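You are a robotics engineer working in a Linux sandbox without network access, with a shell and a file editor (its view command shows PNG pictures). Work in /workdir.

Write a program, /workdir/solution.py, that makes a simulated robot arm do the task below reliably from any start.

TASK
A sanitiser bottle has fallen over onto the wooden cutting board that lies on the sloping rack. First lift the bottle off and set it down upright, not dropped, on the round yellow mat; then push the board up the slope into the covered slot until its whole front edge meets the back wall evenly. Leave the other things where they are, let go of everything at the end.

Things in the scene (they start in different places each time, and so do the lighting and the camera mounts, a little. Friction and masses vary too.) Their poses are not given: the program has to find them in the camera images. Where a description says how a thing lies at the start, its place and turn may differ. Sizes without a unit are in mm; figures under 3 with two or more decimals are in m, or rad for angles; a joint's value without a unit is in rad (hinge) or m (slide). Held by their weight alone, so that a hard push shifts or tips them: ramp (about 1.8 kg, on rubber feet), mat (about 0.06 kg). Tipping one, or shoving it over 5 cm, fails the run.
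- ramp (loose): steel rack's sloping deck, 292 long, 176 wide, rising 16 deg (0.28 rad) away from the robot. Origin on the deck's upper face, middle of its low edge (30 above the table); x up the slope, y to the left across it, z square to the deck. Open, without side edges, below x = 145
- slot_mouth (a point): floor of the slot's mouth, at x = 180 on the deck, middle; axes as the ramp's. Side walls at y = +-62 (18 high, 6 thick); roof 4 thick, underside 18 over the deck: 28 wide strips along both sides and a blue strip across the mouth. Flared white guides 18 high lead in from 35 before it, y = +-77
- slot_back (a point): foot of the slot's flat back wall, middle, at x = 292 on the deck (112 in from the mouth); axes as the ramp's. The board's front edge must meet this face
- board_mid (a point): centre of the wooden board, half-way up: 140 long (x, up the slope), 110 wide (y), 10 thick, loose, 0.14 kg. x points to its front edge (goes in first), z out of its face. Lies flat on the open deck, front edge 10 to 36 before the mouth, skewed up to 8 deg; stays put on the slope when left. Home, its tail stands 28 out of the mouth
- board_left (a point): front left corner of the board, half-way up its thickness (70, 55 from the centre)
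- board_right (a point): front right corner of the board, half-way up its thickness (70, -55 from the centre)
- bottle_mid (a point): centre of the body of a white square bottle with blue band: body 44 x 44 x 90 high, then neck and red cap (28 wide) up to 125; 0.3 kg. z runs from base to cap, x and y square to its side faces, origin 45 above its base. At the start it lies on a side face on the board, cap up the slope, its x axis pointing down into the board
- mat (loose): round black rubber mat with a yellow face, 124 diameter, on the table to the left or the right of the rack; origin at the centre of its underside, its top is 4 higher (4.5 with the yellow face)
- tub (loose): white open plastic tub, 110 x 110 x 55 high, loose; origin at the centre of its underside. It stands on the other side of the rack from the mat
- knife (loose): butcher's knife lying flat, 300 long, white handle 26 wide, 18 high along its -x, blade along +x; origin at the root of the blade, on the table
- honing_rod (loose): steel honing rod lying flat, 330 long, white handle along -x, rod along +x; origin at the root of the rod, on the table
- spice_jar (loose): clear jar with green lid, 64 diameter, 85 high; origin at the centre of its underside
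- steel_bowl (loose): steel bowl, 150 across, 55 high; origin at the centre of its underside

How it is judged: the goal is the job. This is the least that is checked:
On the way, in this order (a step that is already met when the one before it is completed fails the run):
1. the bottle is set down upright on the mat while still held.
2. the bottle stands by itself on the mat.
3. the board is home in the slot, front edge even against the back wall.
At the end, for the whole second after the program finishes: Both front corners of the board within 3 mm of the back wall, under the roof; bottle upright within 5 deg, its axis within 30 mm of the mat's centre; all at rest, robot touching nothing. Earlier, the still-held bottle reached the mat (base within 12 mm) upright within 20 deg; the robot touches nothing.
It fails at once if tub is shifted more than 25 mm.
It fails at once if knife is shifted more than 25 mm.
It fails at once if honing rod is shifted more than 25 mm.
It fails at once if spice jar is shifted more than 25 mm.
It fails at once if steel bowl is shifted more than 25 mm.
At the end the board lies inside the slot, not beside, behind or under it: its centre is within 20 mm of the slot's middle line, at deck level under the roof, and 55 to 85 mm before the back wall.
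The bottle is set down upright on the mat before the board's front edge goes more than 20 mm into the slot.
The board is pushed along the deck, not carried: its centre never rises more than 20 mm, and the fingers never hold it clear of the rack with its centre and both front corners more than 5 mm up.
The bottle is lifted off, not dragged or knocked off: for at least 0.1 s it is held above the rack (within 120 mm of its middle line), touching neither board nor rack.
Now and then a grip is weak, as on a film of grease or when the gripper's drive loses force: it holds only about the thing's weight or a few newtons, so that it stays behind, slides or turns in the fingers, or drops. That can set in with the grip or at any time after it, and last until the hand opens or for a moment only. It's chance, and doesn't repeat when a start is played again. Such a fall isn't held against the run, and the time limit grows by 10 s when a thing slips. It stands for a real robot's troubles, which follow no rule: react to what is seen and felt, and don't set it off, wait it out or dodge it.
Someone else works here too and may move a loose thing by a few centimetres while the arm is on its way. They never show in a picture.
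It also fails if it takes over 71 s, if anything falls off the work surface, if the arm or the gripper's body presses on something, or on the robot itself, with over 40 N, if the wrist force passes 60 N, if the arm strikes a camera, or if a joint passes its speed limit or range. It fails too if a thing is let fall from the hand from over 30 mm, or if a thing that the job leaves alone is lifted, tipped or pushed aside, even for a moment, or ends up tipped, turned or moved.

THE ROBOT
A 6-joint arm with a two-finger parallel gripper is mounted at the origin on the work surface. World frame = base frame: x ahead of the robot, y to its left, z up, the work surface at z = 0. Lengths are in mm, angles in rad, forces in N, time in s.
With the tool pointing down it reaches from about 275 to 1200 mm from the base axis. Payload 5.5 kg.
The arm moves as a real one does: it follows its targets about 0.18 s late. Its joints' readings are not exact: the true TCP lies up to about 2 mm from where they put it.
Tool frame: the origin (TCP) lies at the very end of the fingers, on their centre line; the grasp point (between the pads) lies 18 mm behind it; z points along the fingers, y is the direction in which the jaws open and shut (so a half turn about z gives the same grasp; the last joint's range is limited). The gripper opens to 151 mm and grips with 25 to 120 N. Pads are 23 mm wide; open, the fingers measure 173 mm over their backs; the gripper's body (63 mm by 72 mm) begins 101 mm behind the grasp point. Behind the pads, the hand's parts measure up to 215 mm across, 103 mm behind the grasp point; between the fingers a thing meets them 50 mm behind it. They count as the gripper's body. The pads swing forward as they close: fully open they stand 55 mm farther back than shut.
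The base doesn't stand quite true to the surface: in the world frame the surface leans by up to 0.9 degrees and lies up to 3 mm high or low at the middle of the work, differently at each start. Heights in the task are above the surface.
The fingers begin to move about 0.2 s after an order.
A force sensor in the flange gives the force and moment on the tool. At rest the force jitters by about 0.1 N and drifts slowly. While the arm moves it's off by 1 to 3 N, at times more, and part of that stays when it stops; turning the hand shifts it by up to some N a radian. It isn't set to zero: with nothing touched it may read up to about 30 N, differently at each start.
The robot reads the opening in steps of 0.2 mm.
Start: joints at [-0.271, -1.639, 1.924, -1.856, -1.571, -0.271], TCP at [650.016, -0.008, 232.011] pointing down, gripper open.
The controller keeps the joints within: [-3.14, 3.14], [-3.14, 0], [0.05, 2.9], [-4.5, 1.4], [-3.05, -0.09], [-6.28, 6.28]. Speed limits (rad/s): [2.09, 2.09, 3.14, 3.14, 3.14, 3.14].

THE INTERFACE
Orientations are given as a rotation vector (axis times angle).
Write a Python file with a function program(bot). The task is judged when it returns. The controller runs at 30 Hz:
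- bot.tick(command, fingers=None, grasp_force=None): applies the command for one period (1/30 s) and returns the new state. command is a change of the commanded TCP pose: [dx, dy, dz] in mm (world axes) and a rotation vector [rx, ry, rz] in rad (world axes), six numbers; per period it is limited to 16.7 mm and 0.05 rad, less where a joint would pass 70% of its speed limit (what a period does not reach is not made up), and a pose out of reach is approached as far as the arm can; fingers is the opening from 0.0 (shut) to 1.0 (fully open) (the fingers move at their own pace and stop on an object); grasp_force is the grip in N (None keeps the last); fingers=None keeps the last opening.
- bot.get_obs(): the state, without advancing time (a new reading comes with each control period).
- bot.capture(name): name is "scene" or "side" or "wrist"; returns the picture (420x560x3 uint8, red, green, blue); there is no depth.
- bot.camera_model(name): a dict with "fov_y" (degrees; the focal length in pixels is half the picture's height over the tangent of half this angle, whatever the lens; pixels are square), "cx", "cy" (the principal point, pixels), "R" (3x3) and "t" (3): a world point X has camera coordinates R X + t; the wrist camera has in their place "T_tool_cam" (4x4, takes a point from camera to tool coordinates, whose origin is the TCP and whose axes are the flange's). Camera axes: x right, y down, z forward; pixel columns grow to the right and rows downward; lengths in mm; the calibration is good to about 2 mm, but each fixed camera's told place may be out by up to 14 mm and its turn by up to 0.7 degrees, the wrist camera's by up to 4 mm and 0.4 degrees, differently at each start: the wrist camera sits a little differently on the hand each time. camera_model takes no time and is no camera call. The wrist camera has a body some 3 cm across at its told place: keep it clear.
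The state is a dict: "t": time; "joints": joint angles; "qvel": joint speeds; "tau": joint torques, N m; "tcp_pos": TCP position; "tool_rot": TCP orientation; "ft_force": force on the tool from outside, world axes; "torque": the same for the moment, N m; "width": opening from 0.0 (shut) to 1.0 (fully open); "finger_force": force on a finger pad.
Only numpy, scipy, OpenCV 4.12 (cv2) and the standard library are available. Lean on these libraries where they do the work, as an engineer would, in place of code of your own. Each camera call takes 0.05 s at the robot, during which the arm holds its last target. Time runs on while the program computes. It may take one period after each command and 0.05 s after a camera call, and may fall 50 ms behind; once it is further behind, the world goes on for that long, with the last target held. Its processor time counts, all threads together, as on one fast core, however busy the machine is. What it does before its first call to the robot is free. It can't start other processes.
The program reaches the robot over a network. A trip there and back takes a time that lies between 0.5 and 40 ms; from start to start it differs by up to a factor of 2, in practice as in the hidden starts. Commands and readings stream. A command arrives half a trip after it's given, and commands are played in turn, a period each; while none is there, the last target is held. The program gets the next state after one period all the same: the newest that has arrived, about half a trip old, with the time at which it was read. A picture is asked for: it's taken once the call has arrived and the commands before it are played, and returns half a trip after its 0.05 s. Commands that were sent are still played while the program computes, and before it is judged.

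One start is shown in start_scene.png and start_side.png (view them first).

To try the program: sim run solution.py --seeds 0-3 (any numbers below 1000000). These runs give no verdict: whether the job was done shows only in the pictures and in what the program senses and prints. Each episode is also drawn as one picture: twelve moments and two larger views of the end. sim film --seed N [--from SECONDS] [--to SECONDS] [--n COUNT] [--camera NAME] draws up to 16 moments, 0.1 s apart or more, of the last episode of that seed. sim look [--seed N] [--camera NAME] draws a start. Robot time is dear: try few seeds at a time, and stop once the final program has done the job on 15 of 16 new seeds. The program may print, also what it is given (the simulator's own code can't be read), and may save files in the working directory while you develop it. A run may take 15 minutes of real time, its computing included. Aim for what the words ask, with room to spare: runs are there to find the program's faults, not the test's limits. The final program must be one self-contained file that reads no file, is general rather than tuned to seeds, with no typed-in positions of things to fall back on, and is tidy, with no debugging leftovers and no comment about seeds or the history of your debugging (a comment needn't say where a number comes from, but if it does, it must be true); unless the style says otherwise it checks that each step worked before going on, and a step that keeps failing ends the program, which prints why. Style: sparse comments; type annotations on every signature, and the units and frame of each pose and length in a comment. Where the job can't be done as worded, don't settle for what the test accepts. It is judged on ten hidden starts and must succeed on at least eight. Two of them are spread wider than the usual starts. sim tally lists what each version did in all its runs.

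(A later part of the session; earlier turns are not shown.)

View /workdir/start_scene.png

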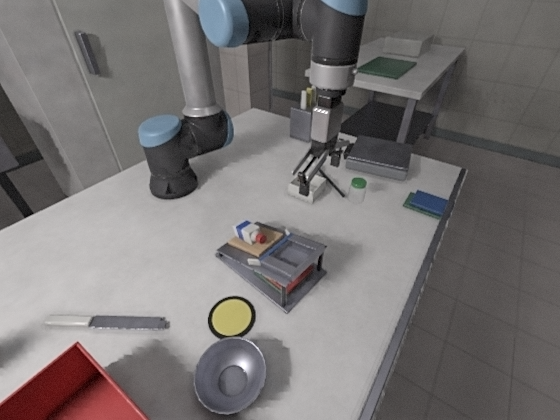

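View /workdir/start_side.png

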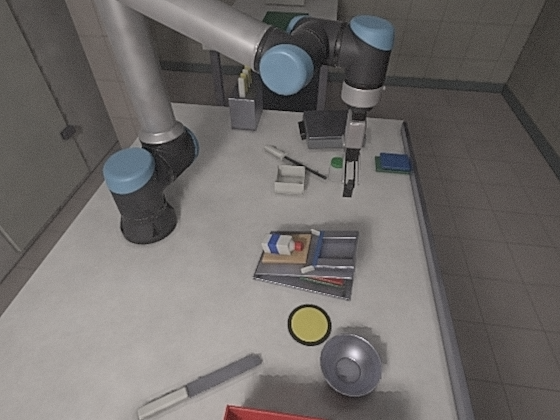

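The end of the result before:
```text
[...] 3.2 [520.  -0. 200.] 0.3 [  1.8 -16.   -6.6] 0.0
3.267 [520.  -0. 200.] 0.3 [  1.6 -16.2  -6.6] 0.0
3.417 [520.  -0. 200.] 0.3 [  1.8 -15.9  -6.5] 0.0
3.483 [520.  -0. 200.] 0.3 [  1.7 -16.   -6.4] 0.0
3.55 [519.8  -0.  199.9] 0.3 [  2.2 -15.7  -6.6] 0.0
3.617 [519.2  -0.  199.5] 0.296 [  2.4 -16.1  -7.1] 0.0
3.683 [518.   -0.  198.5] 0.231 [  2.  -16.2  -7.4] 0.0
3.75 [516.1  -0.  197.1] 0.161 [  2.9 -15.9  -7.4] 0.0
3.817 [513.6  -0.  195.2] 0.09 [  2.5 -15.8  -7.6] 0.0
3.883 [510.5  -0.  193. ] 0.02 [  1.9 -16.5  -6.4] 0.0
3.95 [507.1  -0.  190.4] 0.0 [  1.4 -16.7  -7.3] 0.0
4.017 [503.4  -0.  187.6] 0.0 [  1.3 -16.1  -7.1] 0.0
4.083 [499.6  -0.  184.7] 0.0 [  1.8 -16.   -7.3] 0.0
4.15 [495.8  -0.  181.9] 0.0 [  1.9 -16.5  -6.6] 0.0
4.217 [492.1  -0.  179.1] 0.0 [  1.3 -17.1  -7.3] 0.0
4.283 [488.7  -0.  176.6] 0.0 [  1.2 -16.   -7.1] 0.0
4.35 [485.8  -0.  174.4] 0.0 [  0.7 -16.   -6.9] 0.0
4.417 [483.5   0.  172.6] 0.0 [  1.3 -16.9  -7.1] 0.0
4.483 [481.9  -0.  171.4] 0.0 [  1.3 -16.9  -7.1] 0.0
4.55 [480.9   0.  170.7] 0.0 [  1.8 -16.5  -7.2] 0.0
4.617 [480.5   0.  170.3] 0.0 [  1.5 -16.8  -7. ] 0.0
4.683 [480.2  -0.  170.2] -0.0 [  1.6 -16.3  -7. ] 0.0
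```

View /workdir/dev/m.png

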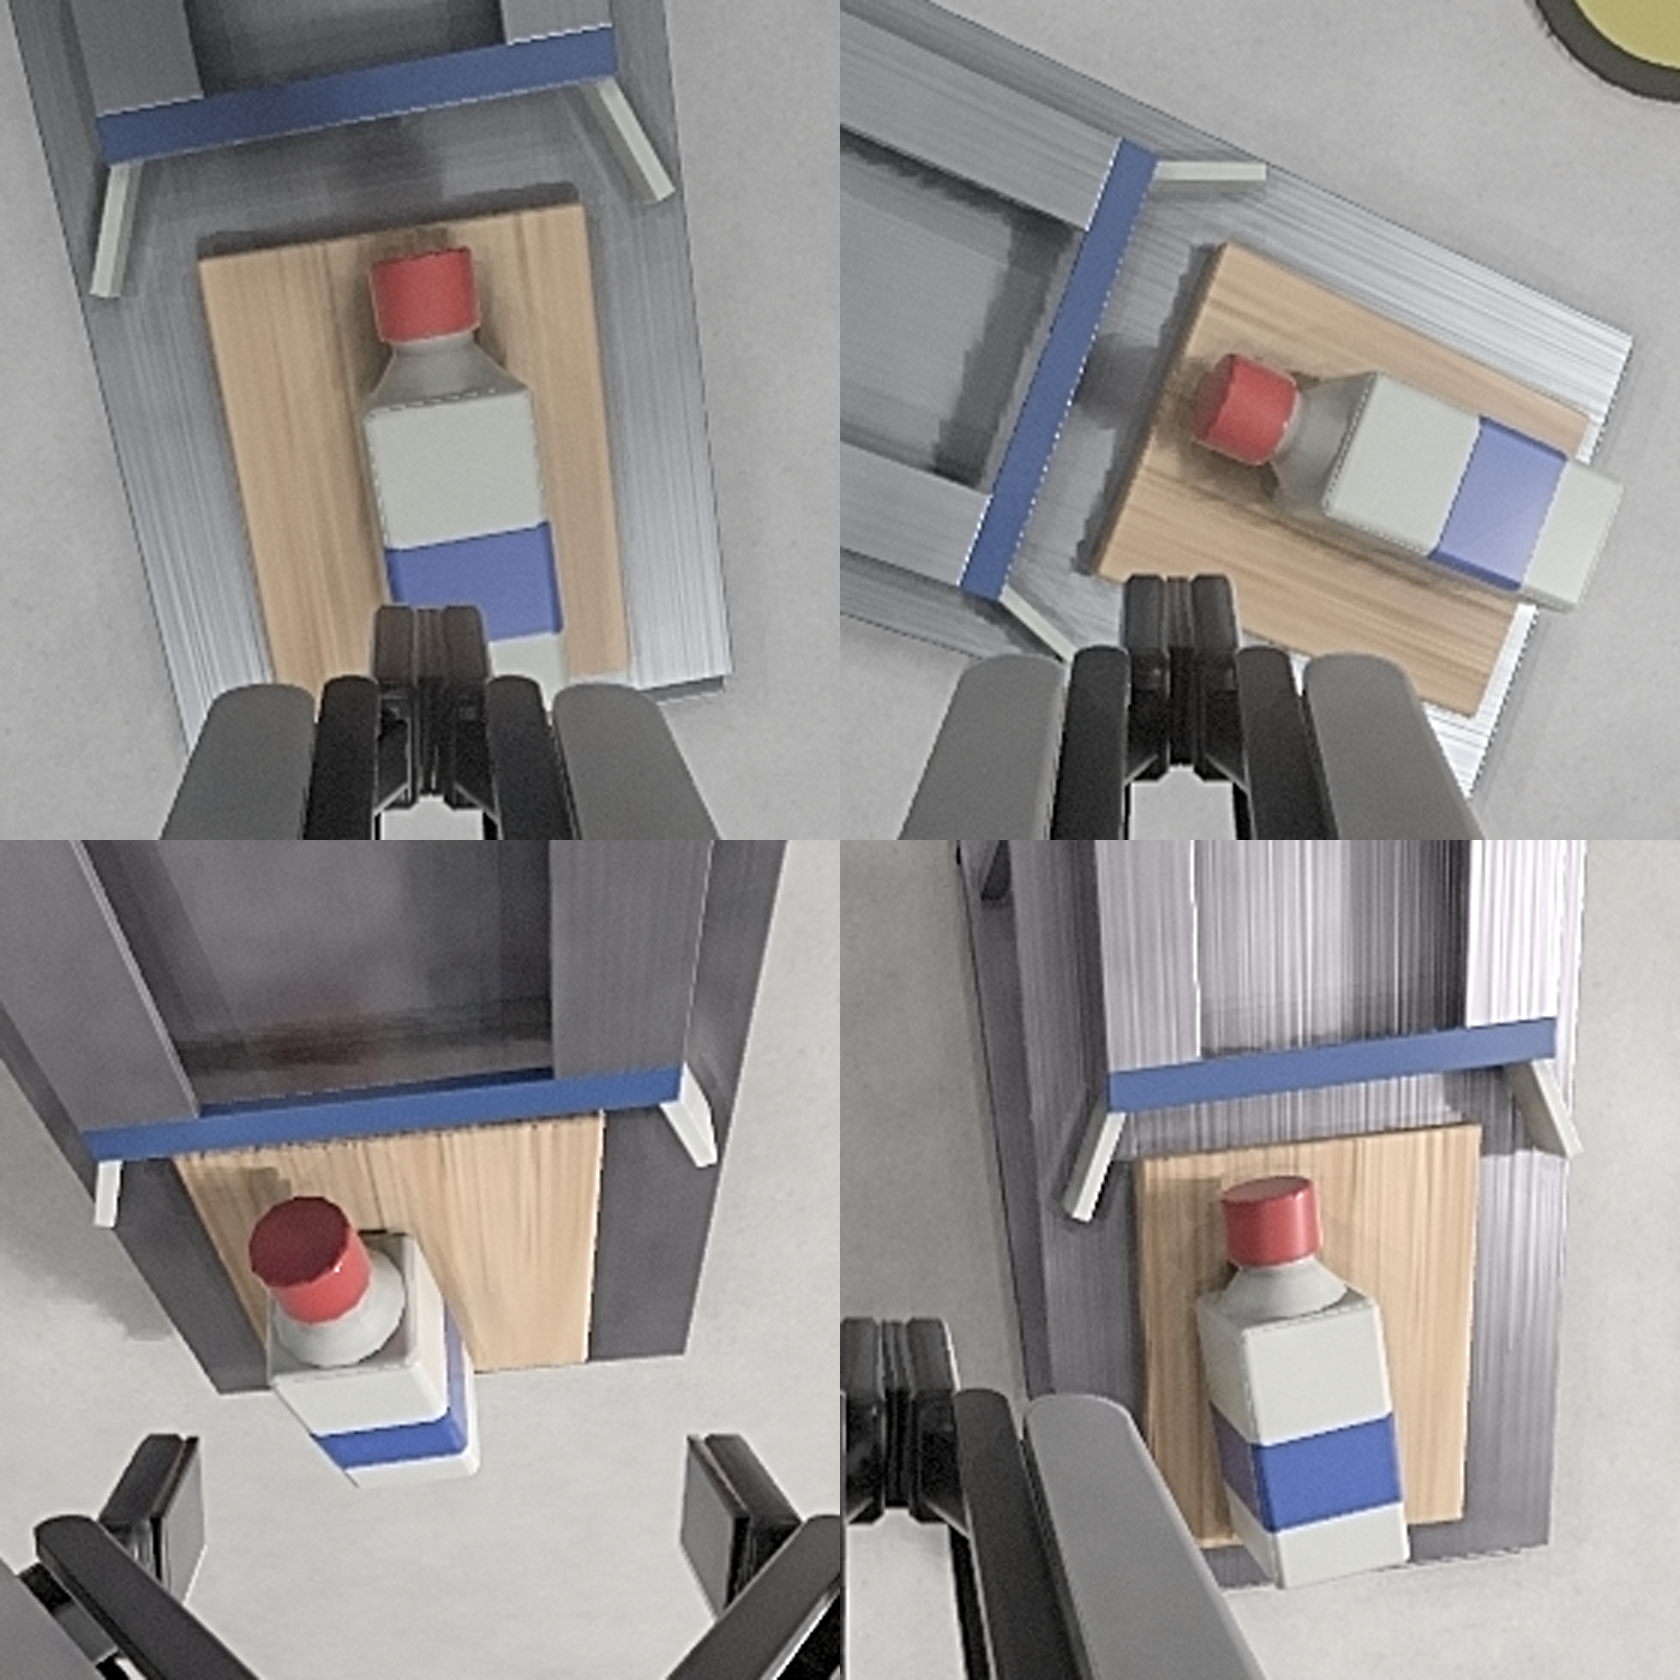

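```bash
cd /workdir; cat > dev/cal.py <<'E'
import numpy as np, cv2, pickle, sys
from scipy.spatial.transform import Rotation as Rot
from scipy.optimize import least_squares
np.set_printoptions(precision=3,suppress=True,linewidth=150)
def pose(p=(0,0,0),rv=(0,0,0)):
    T=np.eye(4);T[:3,:3]=cv2.Rodrigues(np.array(rv,float))[0];T[:3,3]=p;return T
def ap(T,X): return X@T[:3,:3].T+T[:3,3]
def scores(im):
    r,g,b=[im[...,i].astype(np.float32) for i in range(3)]
    return dict(blue=b-(r+g)/2,red=np.minimum(r-g,r-2*g+b),yellow=g-b)
def rect(x0,x1,y): return np.array([[x0,-y],[x1,-y],[x1,y],[x0,y]],float)
def circ(r,n): a=np.arange(n)*2*np.pi/n; return r*np.c_[np.cos(a),np.sin(a)]
def verts(poly,z0,z1): n=len(poly); return np.r_[np.c_[poly,np.full(n,z0)],np.c_[poly,np.full(n,z1)]]
def outline(V,ends,eye):
    n=len(V)//2; F=[[i,(i+1)%n,n+(i+1)%n,n+i] for i in range(n)]
    if ends: F+=[list(range(n,2*n)),list(range(n-1,-1,-1))]
    E=set()
    for f in F:
        if np.cross(V[f[1]]-V[f[0]],V[f[2]]-V[f[1]])@(eye-V[f[0]])>0: E|=set(zip(f,f[1:]+f[:1]))
    return [e for e in E if e[::-1] not in E]
d=pickle.load(open(sys.argv[1],'rb')); cm=d['cams']['wrist']; f0=210/np.tan(np.radians(cm['fov_y']/2))
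views=[(pose(r['obs']['tcp_pos'],r['obs']['tool_rot']),scores(r['wrist']),r['wrist']) for r in d['rec']]
def proj(X,Tt,x):
    Tc=np.linalg.inv(Tt@cm['T_tool_cam']@pose(x['cam'][:3],x['cam'][3:]/100)); P=ap(Tc,X); u=P[:,:2]/P[:,2:]; r2=(u**2).sum(1,keepdims=True)
    return u*(1+x['k'][0]*r2+x['k'][1]*r2**2)*f0*(1+x['k'][2])+[cm['cx'],cm['cy']]+x['c']
def parts(x):
    tab=pose([550,0,x['tab'][0]],[x['tab'][1]/100,x['tab'][2]/100,0])@pose([-550,0,0])
    rack=tab@pose([x['rack'][0],x['rack'][1],30],[0,0,x['rack'][2]/100])@pose(rv=[0,-.28,0])
    board=rack@pose([x['board'][0],x['board'][1],5],[0,0,x['board'][2]/100])
    bot=rack@pose([x['bot'][0],x['bot'][1],32],[0,0,x['bot'][2]/100])@pose(rv=[0,np.pi/2,0])
    mat=tab@pose([*x['mat'],0]); g=x['g']
    return [('blue',rack,verts(rect(180,g[0],g[1]),18,22+g[8]),1),('yellow',board,verts(rect(-70,70,55),-5,5),1),('red',bot,verts(circ(g[2],16),g[3],80),1),('blue',bot,verts(rect(-g[4],g[4],g[4]),g[5],g[6]),0),('yellow',mat,verts(circ(g[7],48),4.4,4.5),1)]
x=dict(cam=np.zeros(6),k=np.zeros(3),c=np.zeros(2),tab=np.zeros(3),g=np.array([192,68,14,62,22.3,-25,5,52,0.]))
def back(i,uv,z):
    T=views[i][0]@cm['T_tool_cam']; r=T[:3,:3]@np.r_[(np.array(uv)-[cm['cx'],cm['cy']])/f0,1]; return T[:3,3]+r*(z-T[2,3])/r[2]
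def blobs(m):
    n,l,s,c=cv2.connectedComponentsWithStats(m.astype(np.uint8)); return [(c[i],s[i],l==i) for i in range(1,n) if s[i,4]>150]
S=views[10][1]; bl=sorted(blobs(S['blue']>30),key=lambda b:-b[1][2]); st=bl[0]; ys,xs=np.nonzero(st[2]); P=np.array([back(10,p,102) for p in zip(xs,ys)])[:,:2]
c=P.mean(0); v=np.linalg.svd(P-c,full_matrices=False)[2][1]; v*=np.sign(v[0]); yaw=np.arctan2(v[1],v[0]); o=c-v*172.7
x['rack']=np.r_[o,yaw*100]; Ri=np.linalg.inv(pose([*o,30],[0,0,yaw])@pose(rv=[0,-.28,0]))
cap=ap(Ri,back(10,blobs(S['red']>40)[0][0],97)[None])[0]; band=ap(Ri,back(10,bl[1][0],95)[None])[0]; a=np.arctan2(*(cap-band)[1::-1])
x['bot']=np.r_[cap[:2]-71*np.array([np.cos(a),np.sin(a)]),a*100]; x['board']=np.array([85.,0,0])
x['mat']=back(10,max(blobs(S['yellow']>70),key=lambda b:b[1][4])[0],4)[:2]
keys=list(x); sz=np.cumsum([len(x[k]) for k in keys])[:-1]
un=lambda v:dict(zip(keys,np.split(v,sz)))
for rng in (14,10,6,4,3,3,3):
    M=[]
    for vi,(Tt,S,im) in enumerate(views):
        eye=(Tt@cm['T_tool_cam'])[:3,3]
        for pi,(col,T,V,ends) in enumerate(parts(x)):
            E=outline(V,ends,ap(np.linalg.inv(T),eye[None])[0]); uv=proj(ap(T,V),Tt,x); I=[];N=[]
            for i,j in E:
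                L=np.linalg.norm(uv[j]-uv[i]); n=max(int(L/5),1 if L>2 else 0); t=(uv[j]-uv[i])/L
                for s in (np.arange(n)+.5)/max(n,1): I.append((i,j,s));N.append([-t[1],t[0]])
            if not I: continue
            I=np.array(I);N=np.array(N); i,j,s=I[:,0].astype(int),I[:,1].astype(int),I[:,2:]
            p=proj(ap(T,V[i]*(1-s)+V[j]*s),Tt,x); off=np.arange(-rng-2,rng+2.1,.5); q=(p[:,None]+N[:,None]*off[None,:,None]).astype(np.float32)
            pr=cv2.remap(S[col],q[...,0],q[...,1],cv2.INTER_LINEAR,borderValue=np.nan); g=pr[:,:-4]-pr[:,4:]; ok=np.isfinite(g).all(1); g=np.nan_to_num(g); k=g.argmax(1); gm=g.max(1)
            w=np.clip(g-gm[:,None]*.5,0,None)*(abs(np.arange(g.shape[1])-k[:,None])<=4); e=(w*off[2:-2]).sum(1)/(w.sum(1)+1e-9); ok&=gm>12
            M.append((vi,pi,i[ok],j[ok],s[ok],N[ok],(p+N*e[:,None])[ok]))
    def res(v,split=False):
        y=un(v); PP=parts(y); out=[]
        for vi,pi,i,j,s,N,q in M:
            _,T,V,_=PP[pi]; out.append(((proj(ap(T,V[i]*(1-s)+V[j]*s),views[vi][0],y)-q)*N).sum(1))
        if split: return out
        return np.concatenate(out+[y['cam']/[4,4,4,.5,.5,.5],y['c']/1,y['k']*[1,30,30],(y['g']-x['g'])*(1 if rng>8 else .01)*5])
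    r=least_squares(res,np.concatenate([x[k] for k in keys]),loss='cauchy',f_scale=rng/6,x_scale='jac',max_nfev=15); x=un(r.x)
print(x); o=res(r.x,True)
for pi in range(5): print(pi,[round(float(np.median(abs(e))),2) if len(e) else None for e,m in zip(o,M) if m[1]==pi])
ims=[]
for vi,(Tt,S,im) in enumerate(views):
    im=cv2.resize(im,None,fx=2,fy=2)
    for col,T,V,ends in parts(x):
        uv=proj(ap(T,V),Tt,x)*2+.5
        for i,j in outline(V,ends,ap(np.linalg.inv(T),(Tt@cm['T_tool_cam'])[None,:3,3])[0]): cv2.line(im,tuple(np.round(uv[i]).astype(int)),tuple(np.round(uv[j]).astype(int)),(0,255,0),1)
    ims.append(im)
cv2.imwrite('dev/m.png',np.vstack([np.hstack([ims[4],ims[7]]),np.hstack([ims[8],ims[9]])])[:,:,::-1])
# fingertips
for vi,w in ((3,0),(2,.3),(1,.6),(0,1)):
    print(w,proj(np.array([[11.5,0,0],[11.5,11,0],[11.5,-11,0],[11.5,w*75.5,-80*(1-np.sqrt(1-(w*75.5/80)**2))]]),np.eye(4),x).ravel())
def fk(q):
    T=np.diag([-1.,-1,1,1])
    for t,dd,a,al in zip(q,[180.7,0,0,174.15,119.85,116.55],[0,-612.7,-571.55,0,0,0],[np.pi/2,0,0,np.pi/2,-np.pi/2,0]): T=T@pose([0,0,dd],[0,0,t])@pose([a,0,0],[al,0,0])
    return T
for r in d['rec'][::3]: print((np.linalg.inv(fk(r['obs']['joints']))@pose(r['obs']['tcp_pos'],r['obs']['tool_rot']))[:3].ravel(),r['obs']['joints'])
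E
python3 dev/cal.py dev/cal_1.pkl; python3 dev/cal.py dev/cal_0.pkl
```

View /workdir/dev/m.png

```text
Traceback (most recent call last):
  File "/workdir/dev/cal.py", line 43, in <module>
    x['mat']=back(10,max(blobs(S['yellow']>70),key=lambda b:b[1][4])[0],4)[:2]
                     ~~~^^^^^^^^^^^^^^^^^^^^^^^^^^^^^^^^^^^^^^^^^^^^
ValueError: max() iterable argument is empty
Traceback (most recent call last):
  File "/workdir/dev/cal.py", line 43, in <module>
    x['mat']=back(10,max(blobs(S['yellow']>70),key=lambda b:b[1][4])[0],4)[:2]
                     ~~~^^^^^^^^^^^^^^^^^^^^^^^^^^^^^^^^^^^^^^^^^^^^
ValueError: max() iterable argument is empty
```

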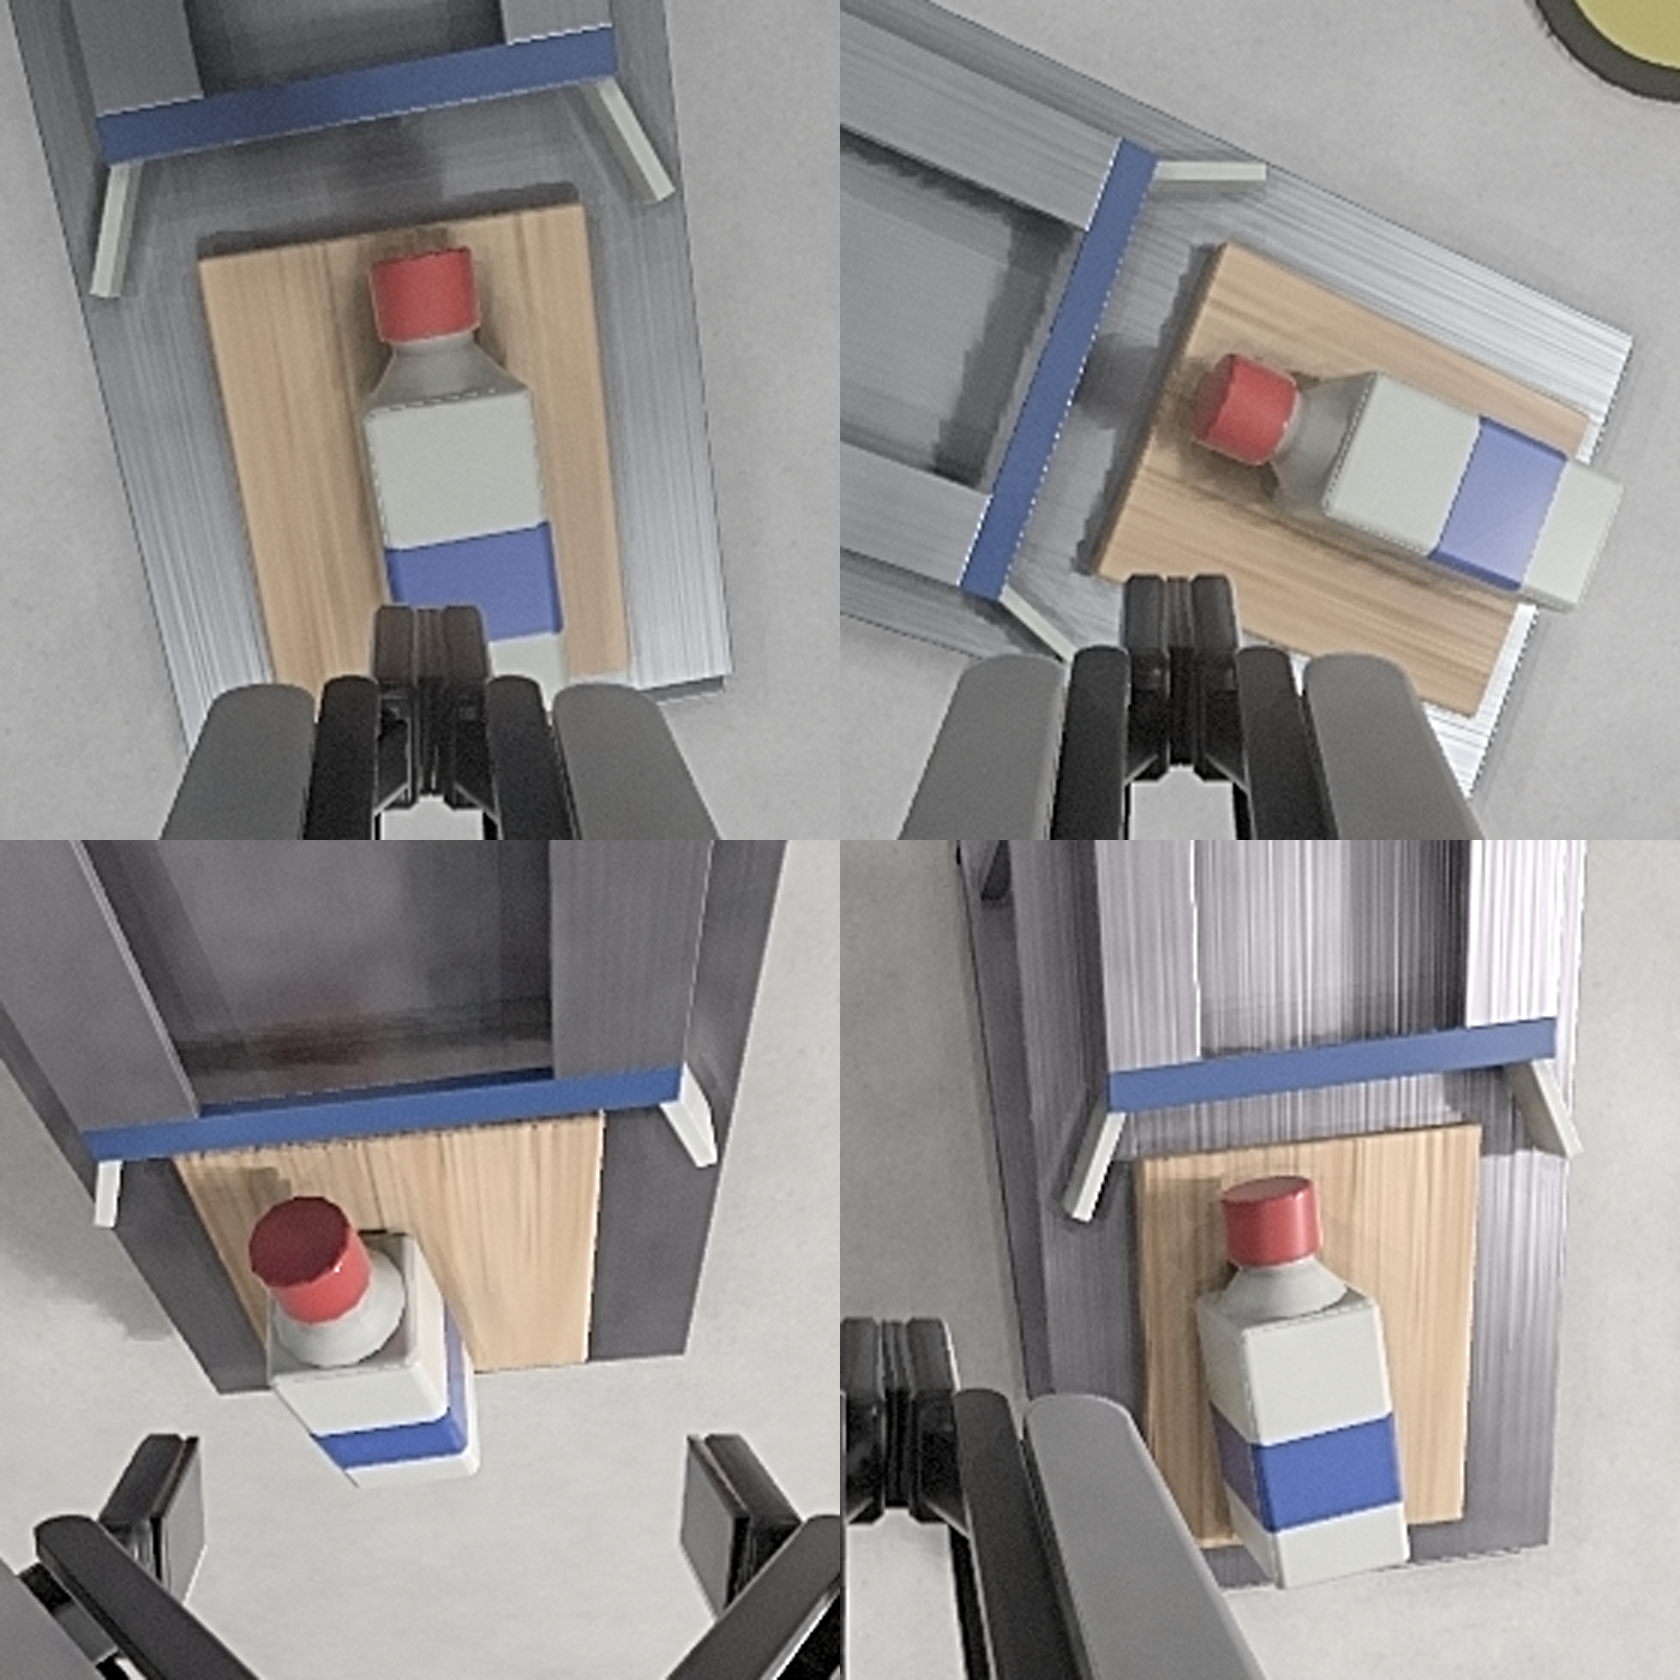

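```bash
cd /workdir; sed -i "s/S\['yellow'\]>70/S['yellow']>50/" dev/cal.py; python3 dev/cal.py dev/cal_1.pkl; python3 dev/cal.py dev/cal_0.pkl
```

View /workdir/dev/m.png

```text
{'cam': array([-1.806, -1.424, -0.289, -0.792,  0.879, -0.643]), 'k': array([ 0.003, -0.025, -0.001]), 'c': array([1.976, 2.776]), 'tab': array([-0.336,  0.682, -3.738]), 'g': array([192.135,  67.991,  13.227,  61.258,  21.411, -20.841,   8.756,  50.815,  -2.739]), 'rack': array([438.581,  -7.967,  13.248]), 'bot': array([73.96 , 14.972, 12.176]), 'board': array([90.521,  3.371, -1.463]), 'mat': array([439.035, 265.111])}
0 [0.61, 0.17, 0.07, 0.07, 0.12, 0.09, 0.17, 0.19, 0.32, 0.12, 0.11]
1 [1.48, 0.22, 0.24, 0.13, 0.55, 0.39, 0.76, 0.28, 3.8, 0.66, 0.1]
2 [0.68, 0.81, 0.27, 0.27, 0.41, 0.48, 0.61, 0.16, 1.52, 1.27, 0.37]
3 [0.63, 0.12, 0.1, 0.4, 0.38, 0.24, 0.22, 0.36, 0.17, 0.46, 0.29]
4 [2.47, 3.41, 2.61, 0.5, 0.33, None, 0.22, None, 0.6, 0.48, 0.16]
0 [287.053 208.951 305.508 209.044 268.583 208.858 287.053 208.951]
0.3 [287.053 208.951 305.508 209.044 268.583 208.858 325.67  211.082]
0.6 [287.053 208.951 305.508 209.044 268.583 208.858 368.029 218.045]
1 [287.053 208.951 305.508 209.044 268.583 208.858 449.907 249.303]
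[  0.      1.     -0.      0.038  -1.      0.     -0.      0.424  -0.      0.      1.    282.458] [-0.271 -1.639  1.924 -1.856 -1.571 -0.271]
[  0.      1.      0.     -0.156  -1.      0.     -0.      0.273  -0.     -0.      1.    282.322] [-0.532 -2.21   2.5   -2.165 -1.397 -0.505]
[  0.      1.      0.     -0.469  -1.      0.      0.     -0.19    0.     -0.      1.    282.471] [-0.687 -1.844  2.181 -1.848 -1.227 -1.744]
[  0.      1.     -0.     -0.617  -1.      0.     -0.      0.087   0.      0.      1.    282.979] [-1.452 -3.002  2.532 -1.212 -0.816 -1.409]
{'cam': array([ 1.351, -2.611,  0.427,  0.306,  0.488, -0.521]), 'k': array([-0.002,  0.   , -0.003]), 'c': array([ 1.174, -1.584]), 'tab': array([-0.286,  0.252,  0.398]), 'g': array([191.827,  67.963,  12.811,  62.773,  21.686, -18.408,  11.072,  50.437,  -1.129]), 'rack': array([451.652, -13.133,  18.133]), 'bot': array([61.293, -7.446, -1.019]), 'board': array([82.76 , -2.715, -2.646]), 'mat': array([ 516.852, -248.499])}
0 [0.22, 0.11, 0.09, 0.19, 0.13, 0.19, 0.08, 0.16, 0.47, 0.18, 0.19]
1 [3.36, None, 1.06, None, None, 0.1, 0.09, None, 1.47, 0.45, 0.74]
2 [0.37, 0.36, 0.12, 0.29, 0.43, 0.35, 0.36, 0.25, 0.21, 2.11, 0.28]
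3 [0.19, 0.18, 0.11, 0.13, 0.17, 0.22, 0.21, 0.18, 0.22, 0.28, 0.12]
4 [0.11, 0.1, 0.09, 0.08, None, 0.09, 0.23, 0.23, 0.1, 1.14, 0.07]
0 [282.5   210.92  300.977 210.99  264.016 210.85  282.5   210.92 ]
0.3 [282.5   210.92  300.977 210.99  264.016 210.85  321.106 213.031]
0.6 [282.5   210.92  300.977 210.99  264.016 210.85  363.339 220.044]
1 [282.5   210.92  300.977 210.99  264.016 210.85  444.706 251.767]
[  0.      1.     -0.      0.038  -1.      0.     -0.      0.424  -0.      0.      1.    282.458] [-0.271 -1.639  1.924 -1.856 -1.571 -0.271]
[  0.      1.      0.     -0.156  -1.      0.     -0.      0.273  -0.     -0.      1.    282.322] [-0.532 -2.21   2.5   -2.165 -1.397 -0.505]
[  0.      1.      0.     -0.469  -1.      0.      0.     -0.19    0.     -0.      1.    282.471] [-0.687 -1.844  2.181 -1.848 -1.227 -1.744]
[  0.      1.      0.     -0.617  -1.      0.      0.      0.087   0.     -0.      1.    282.979] [-1.453 -3.002  2.532 -1.211 -0.816 -1.409]
```

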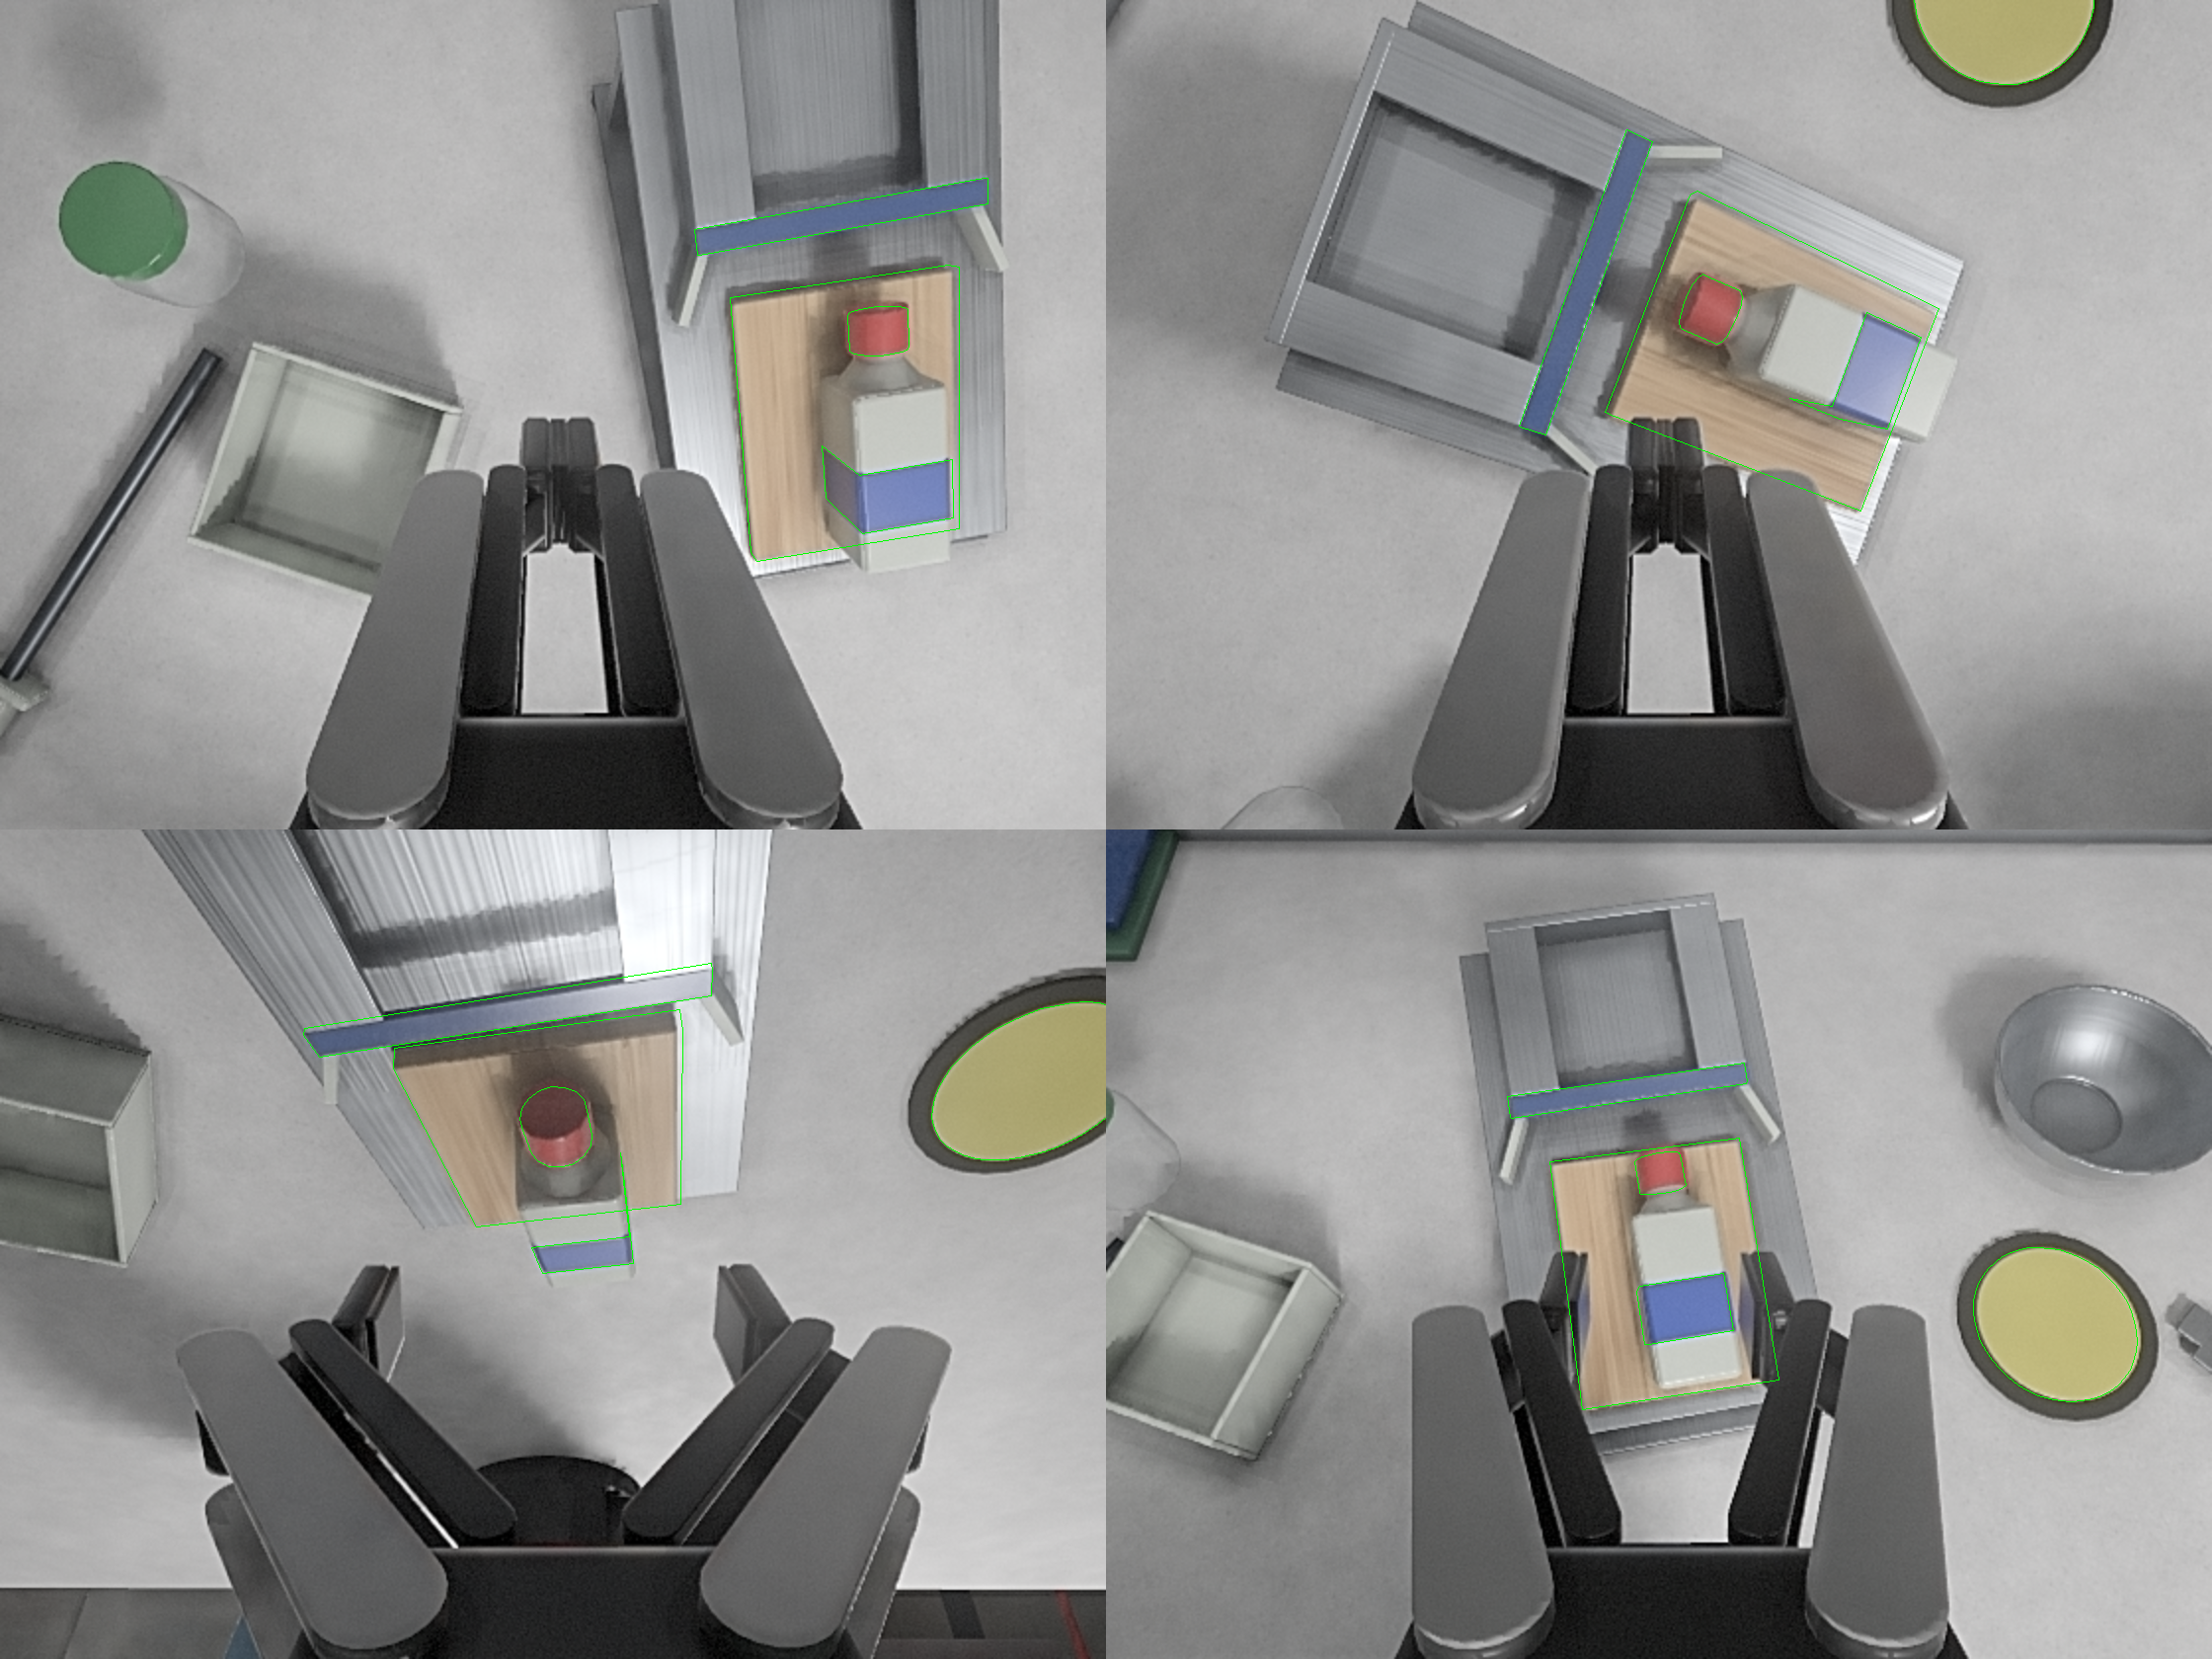

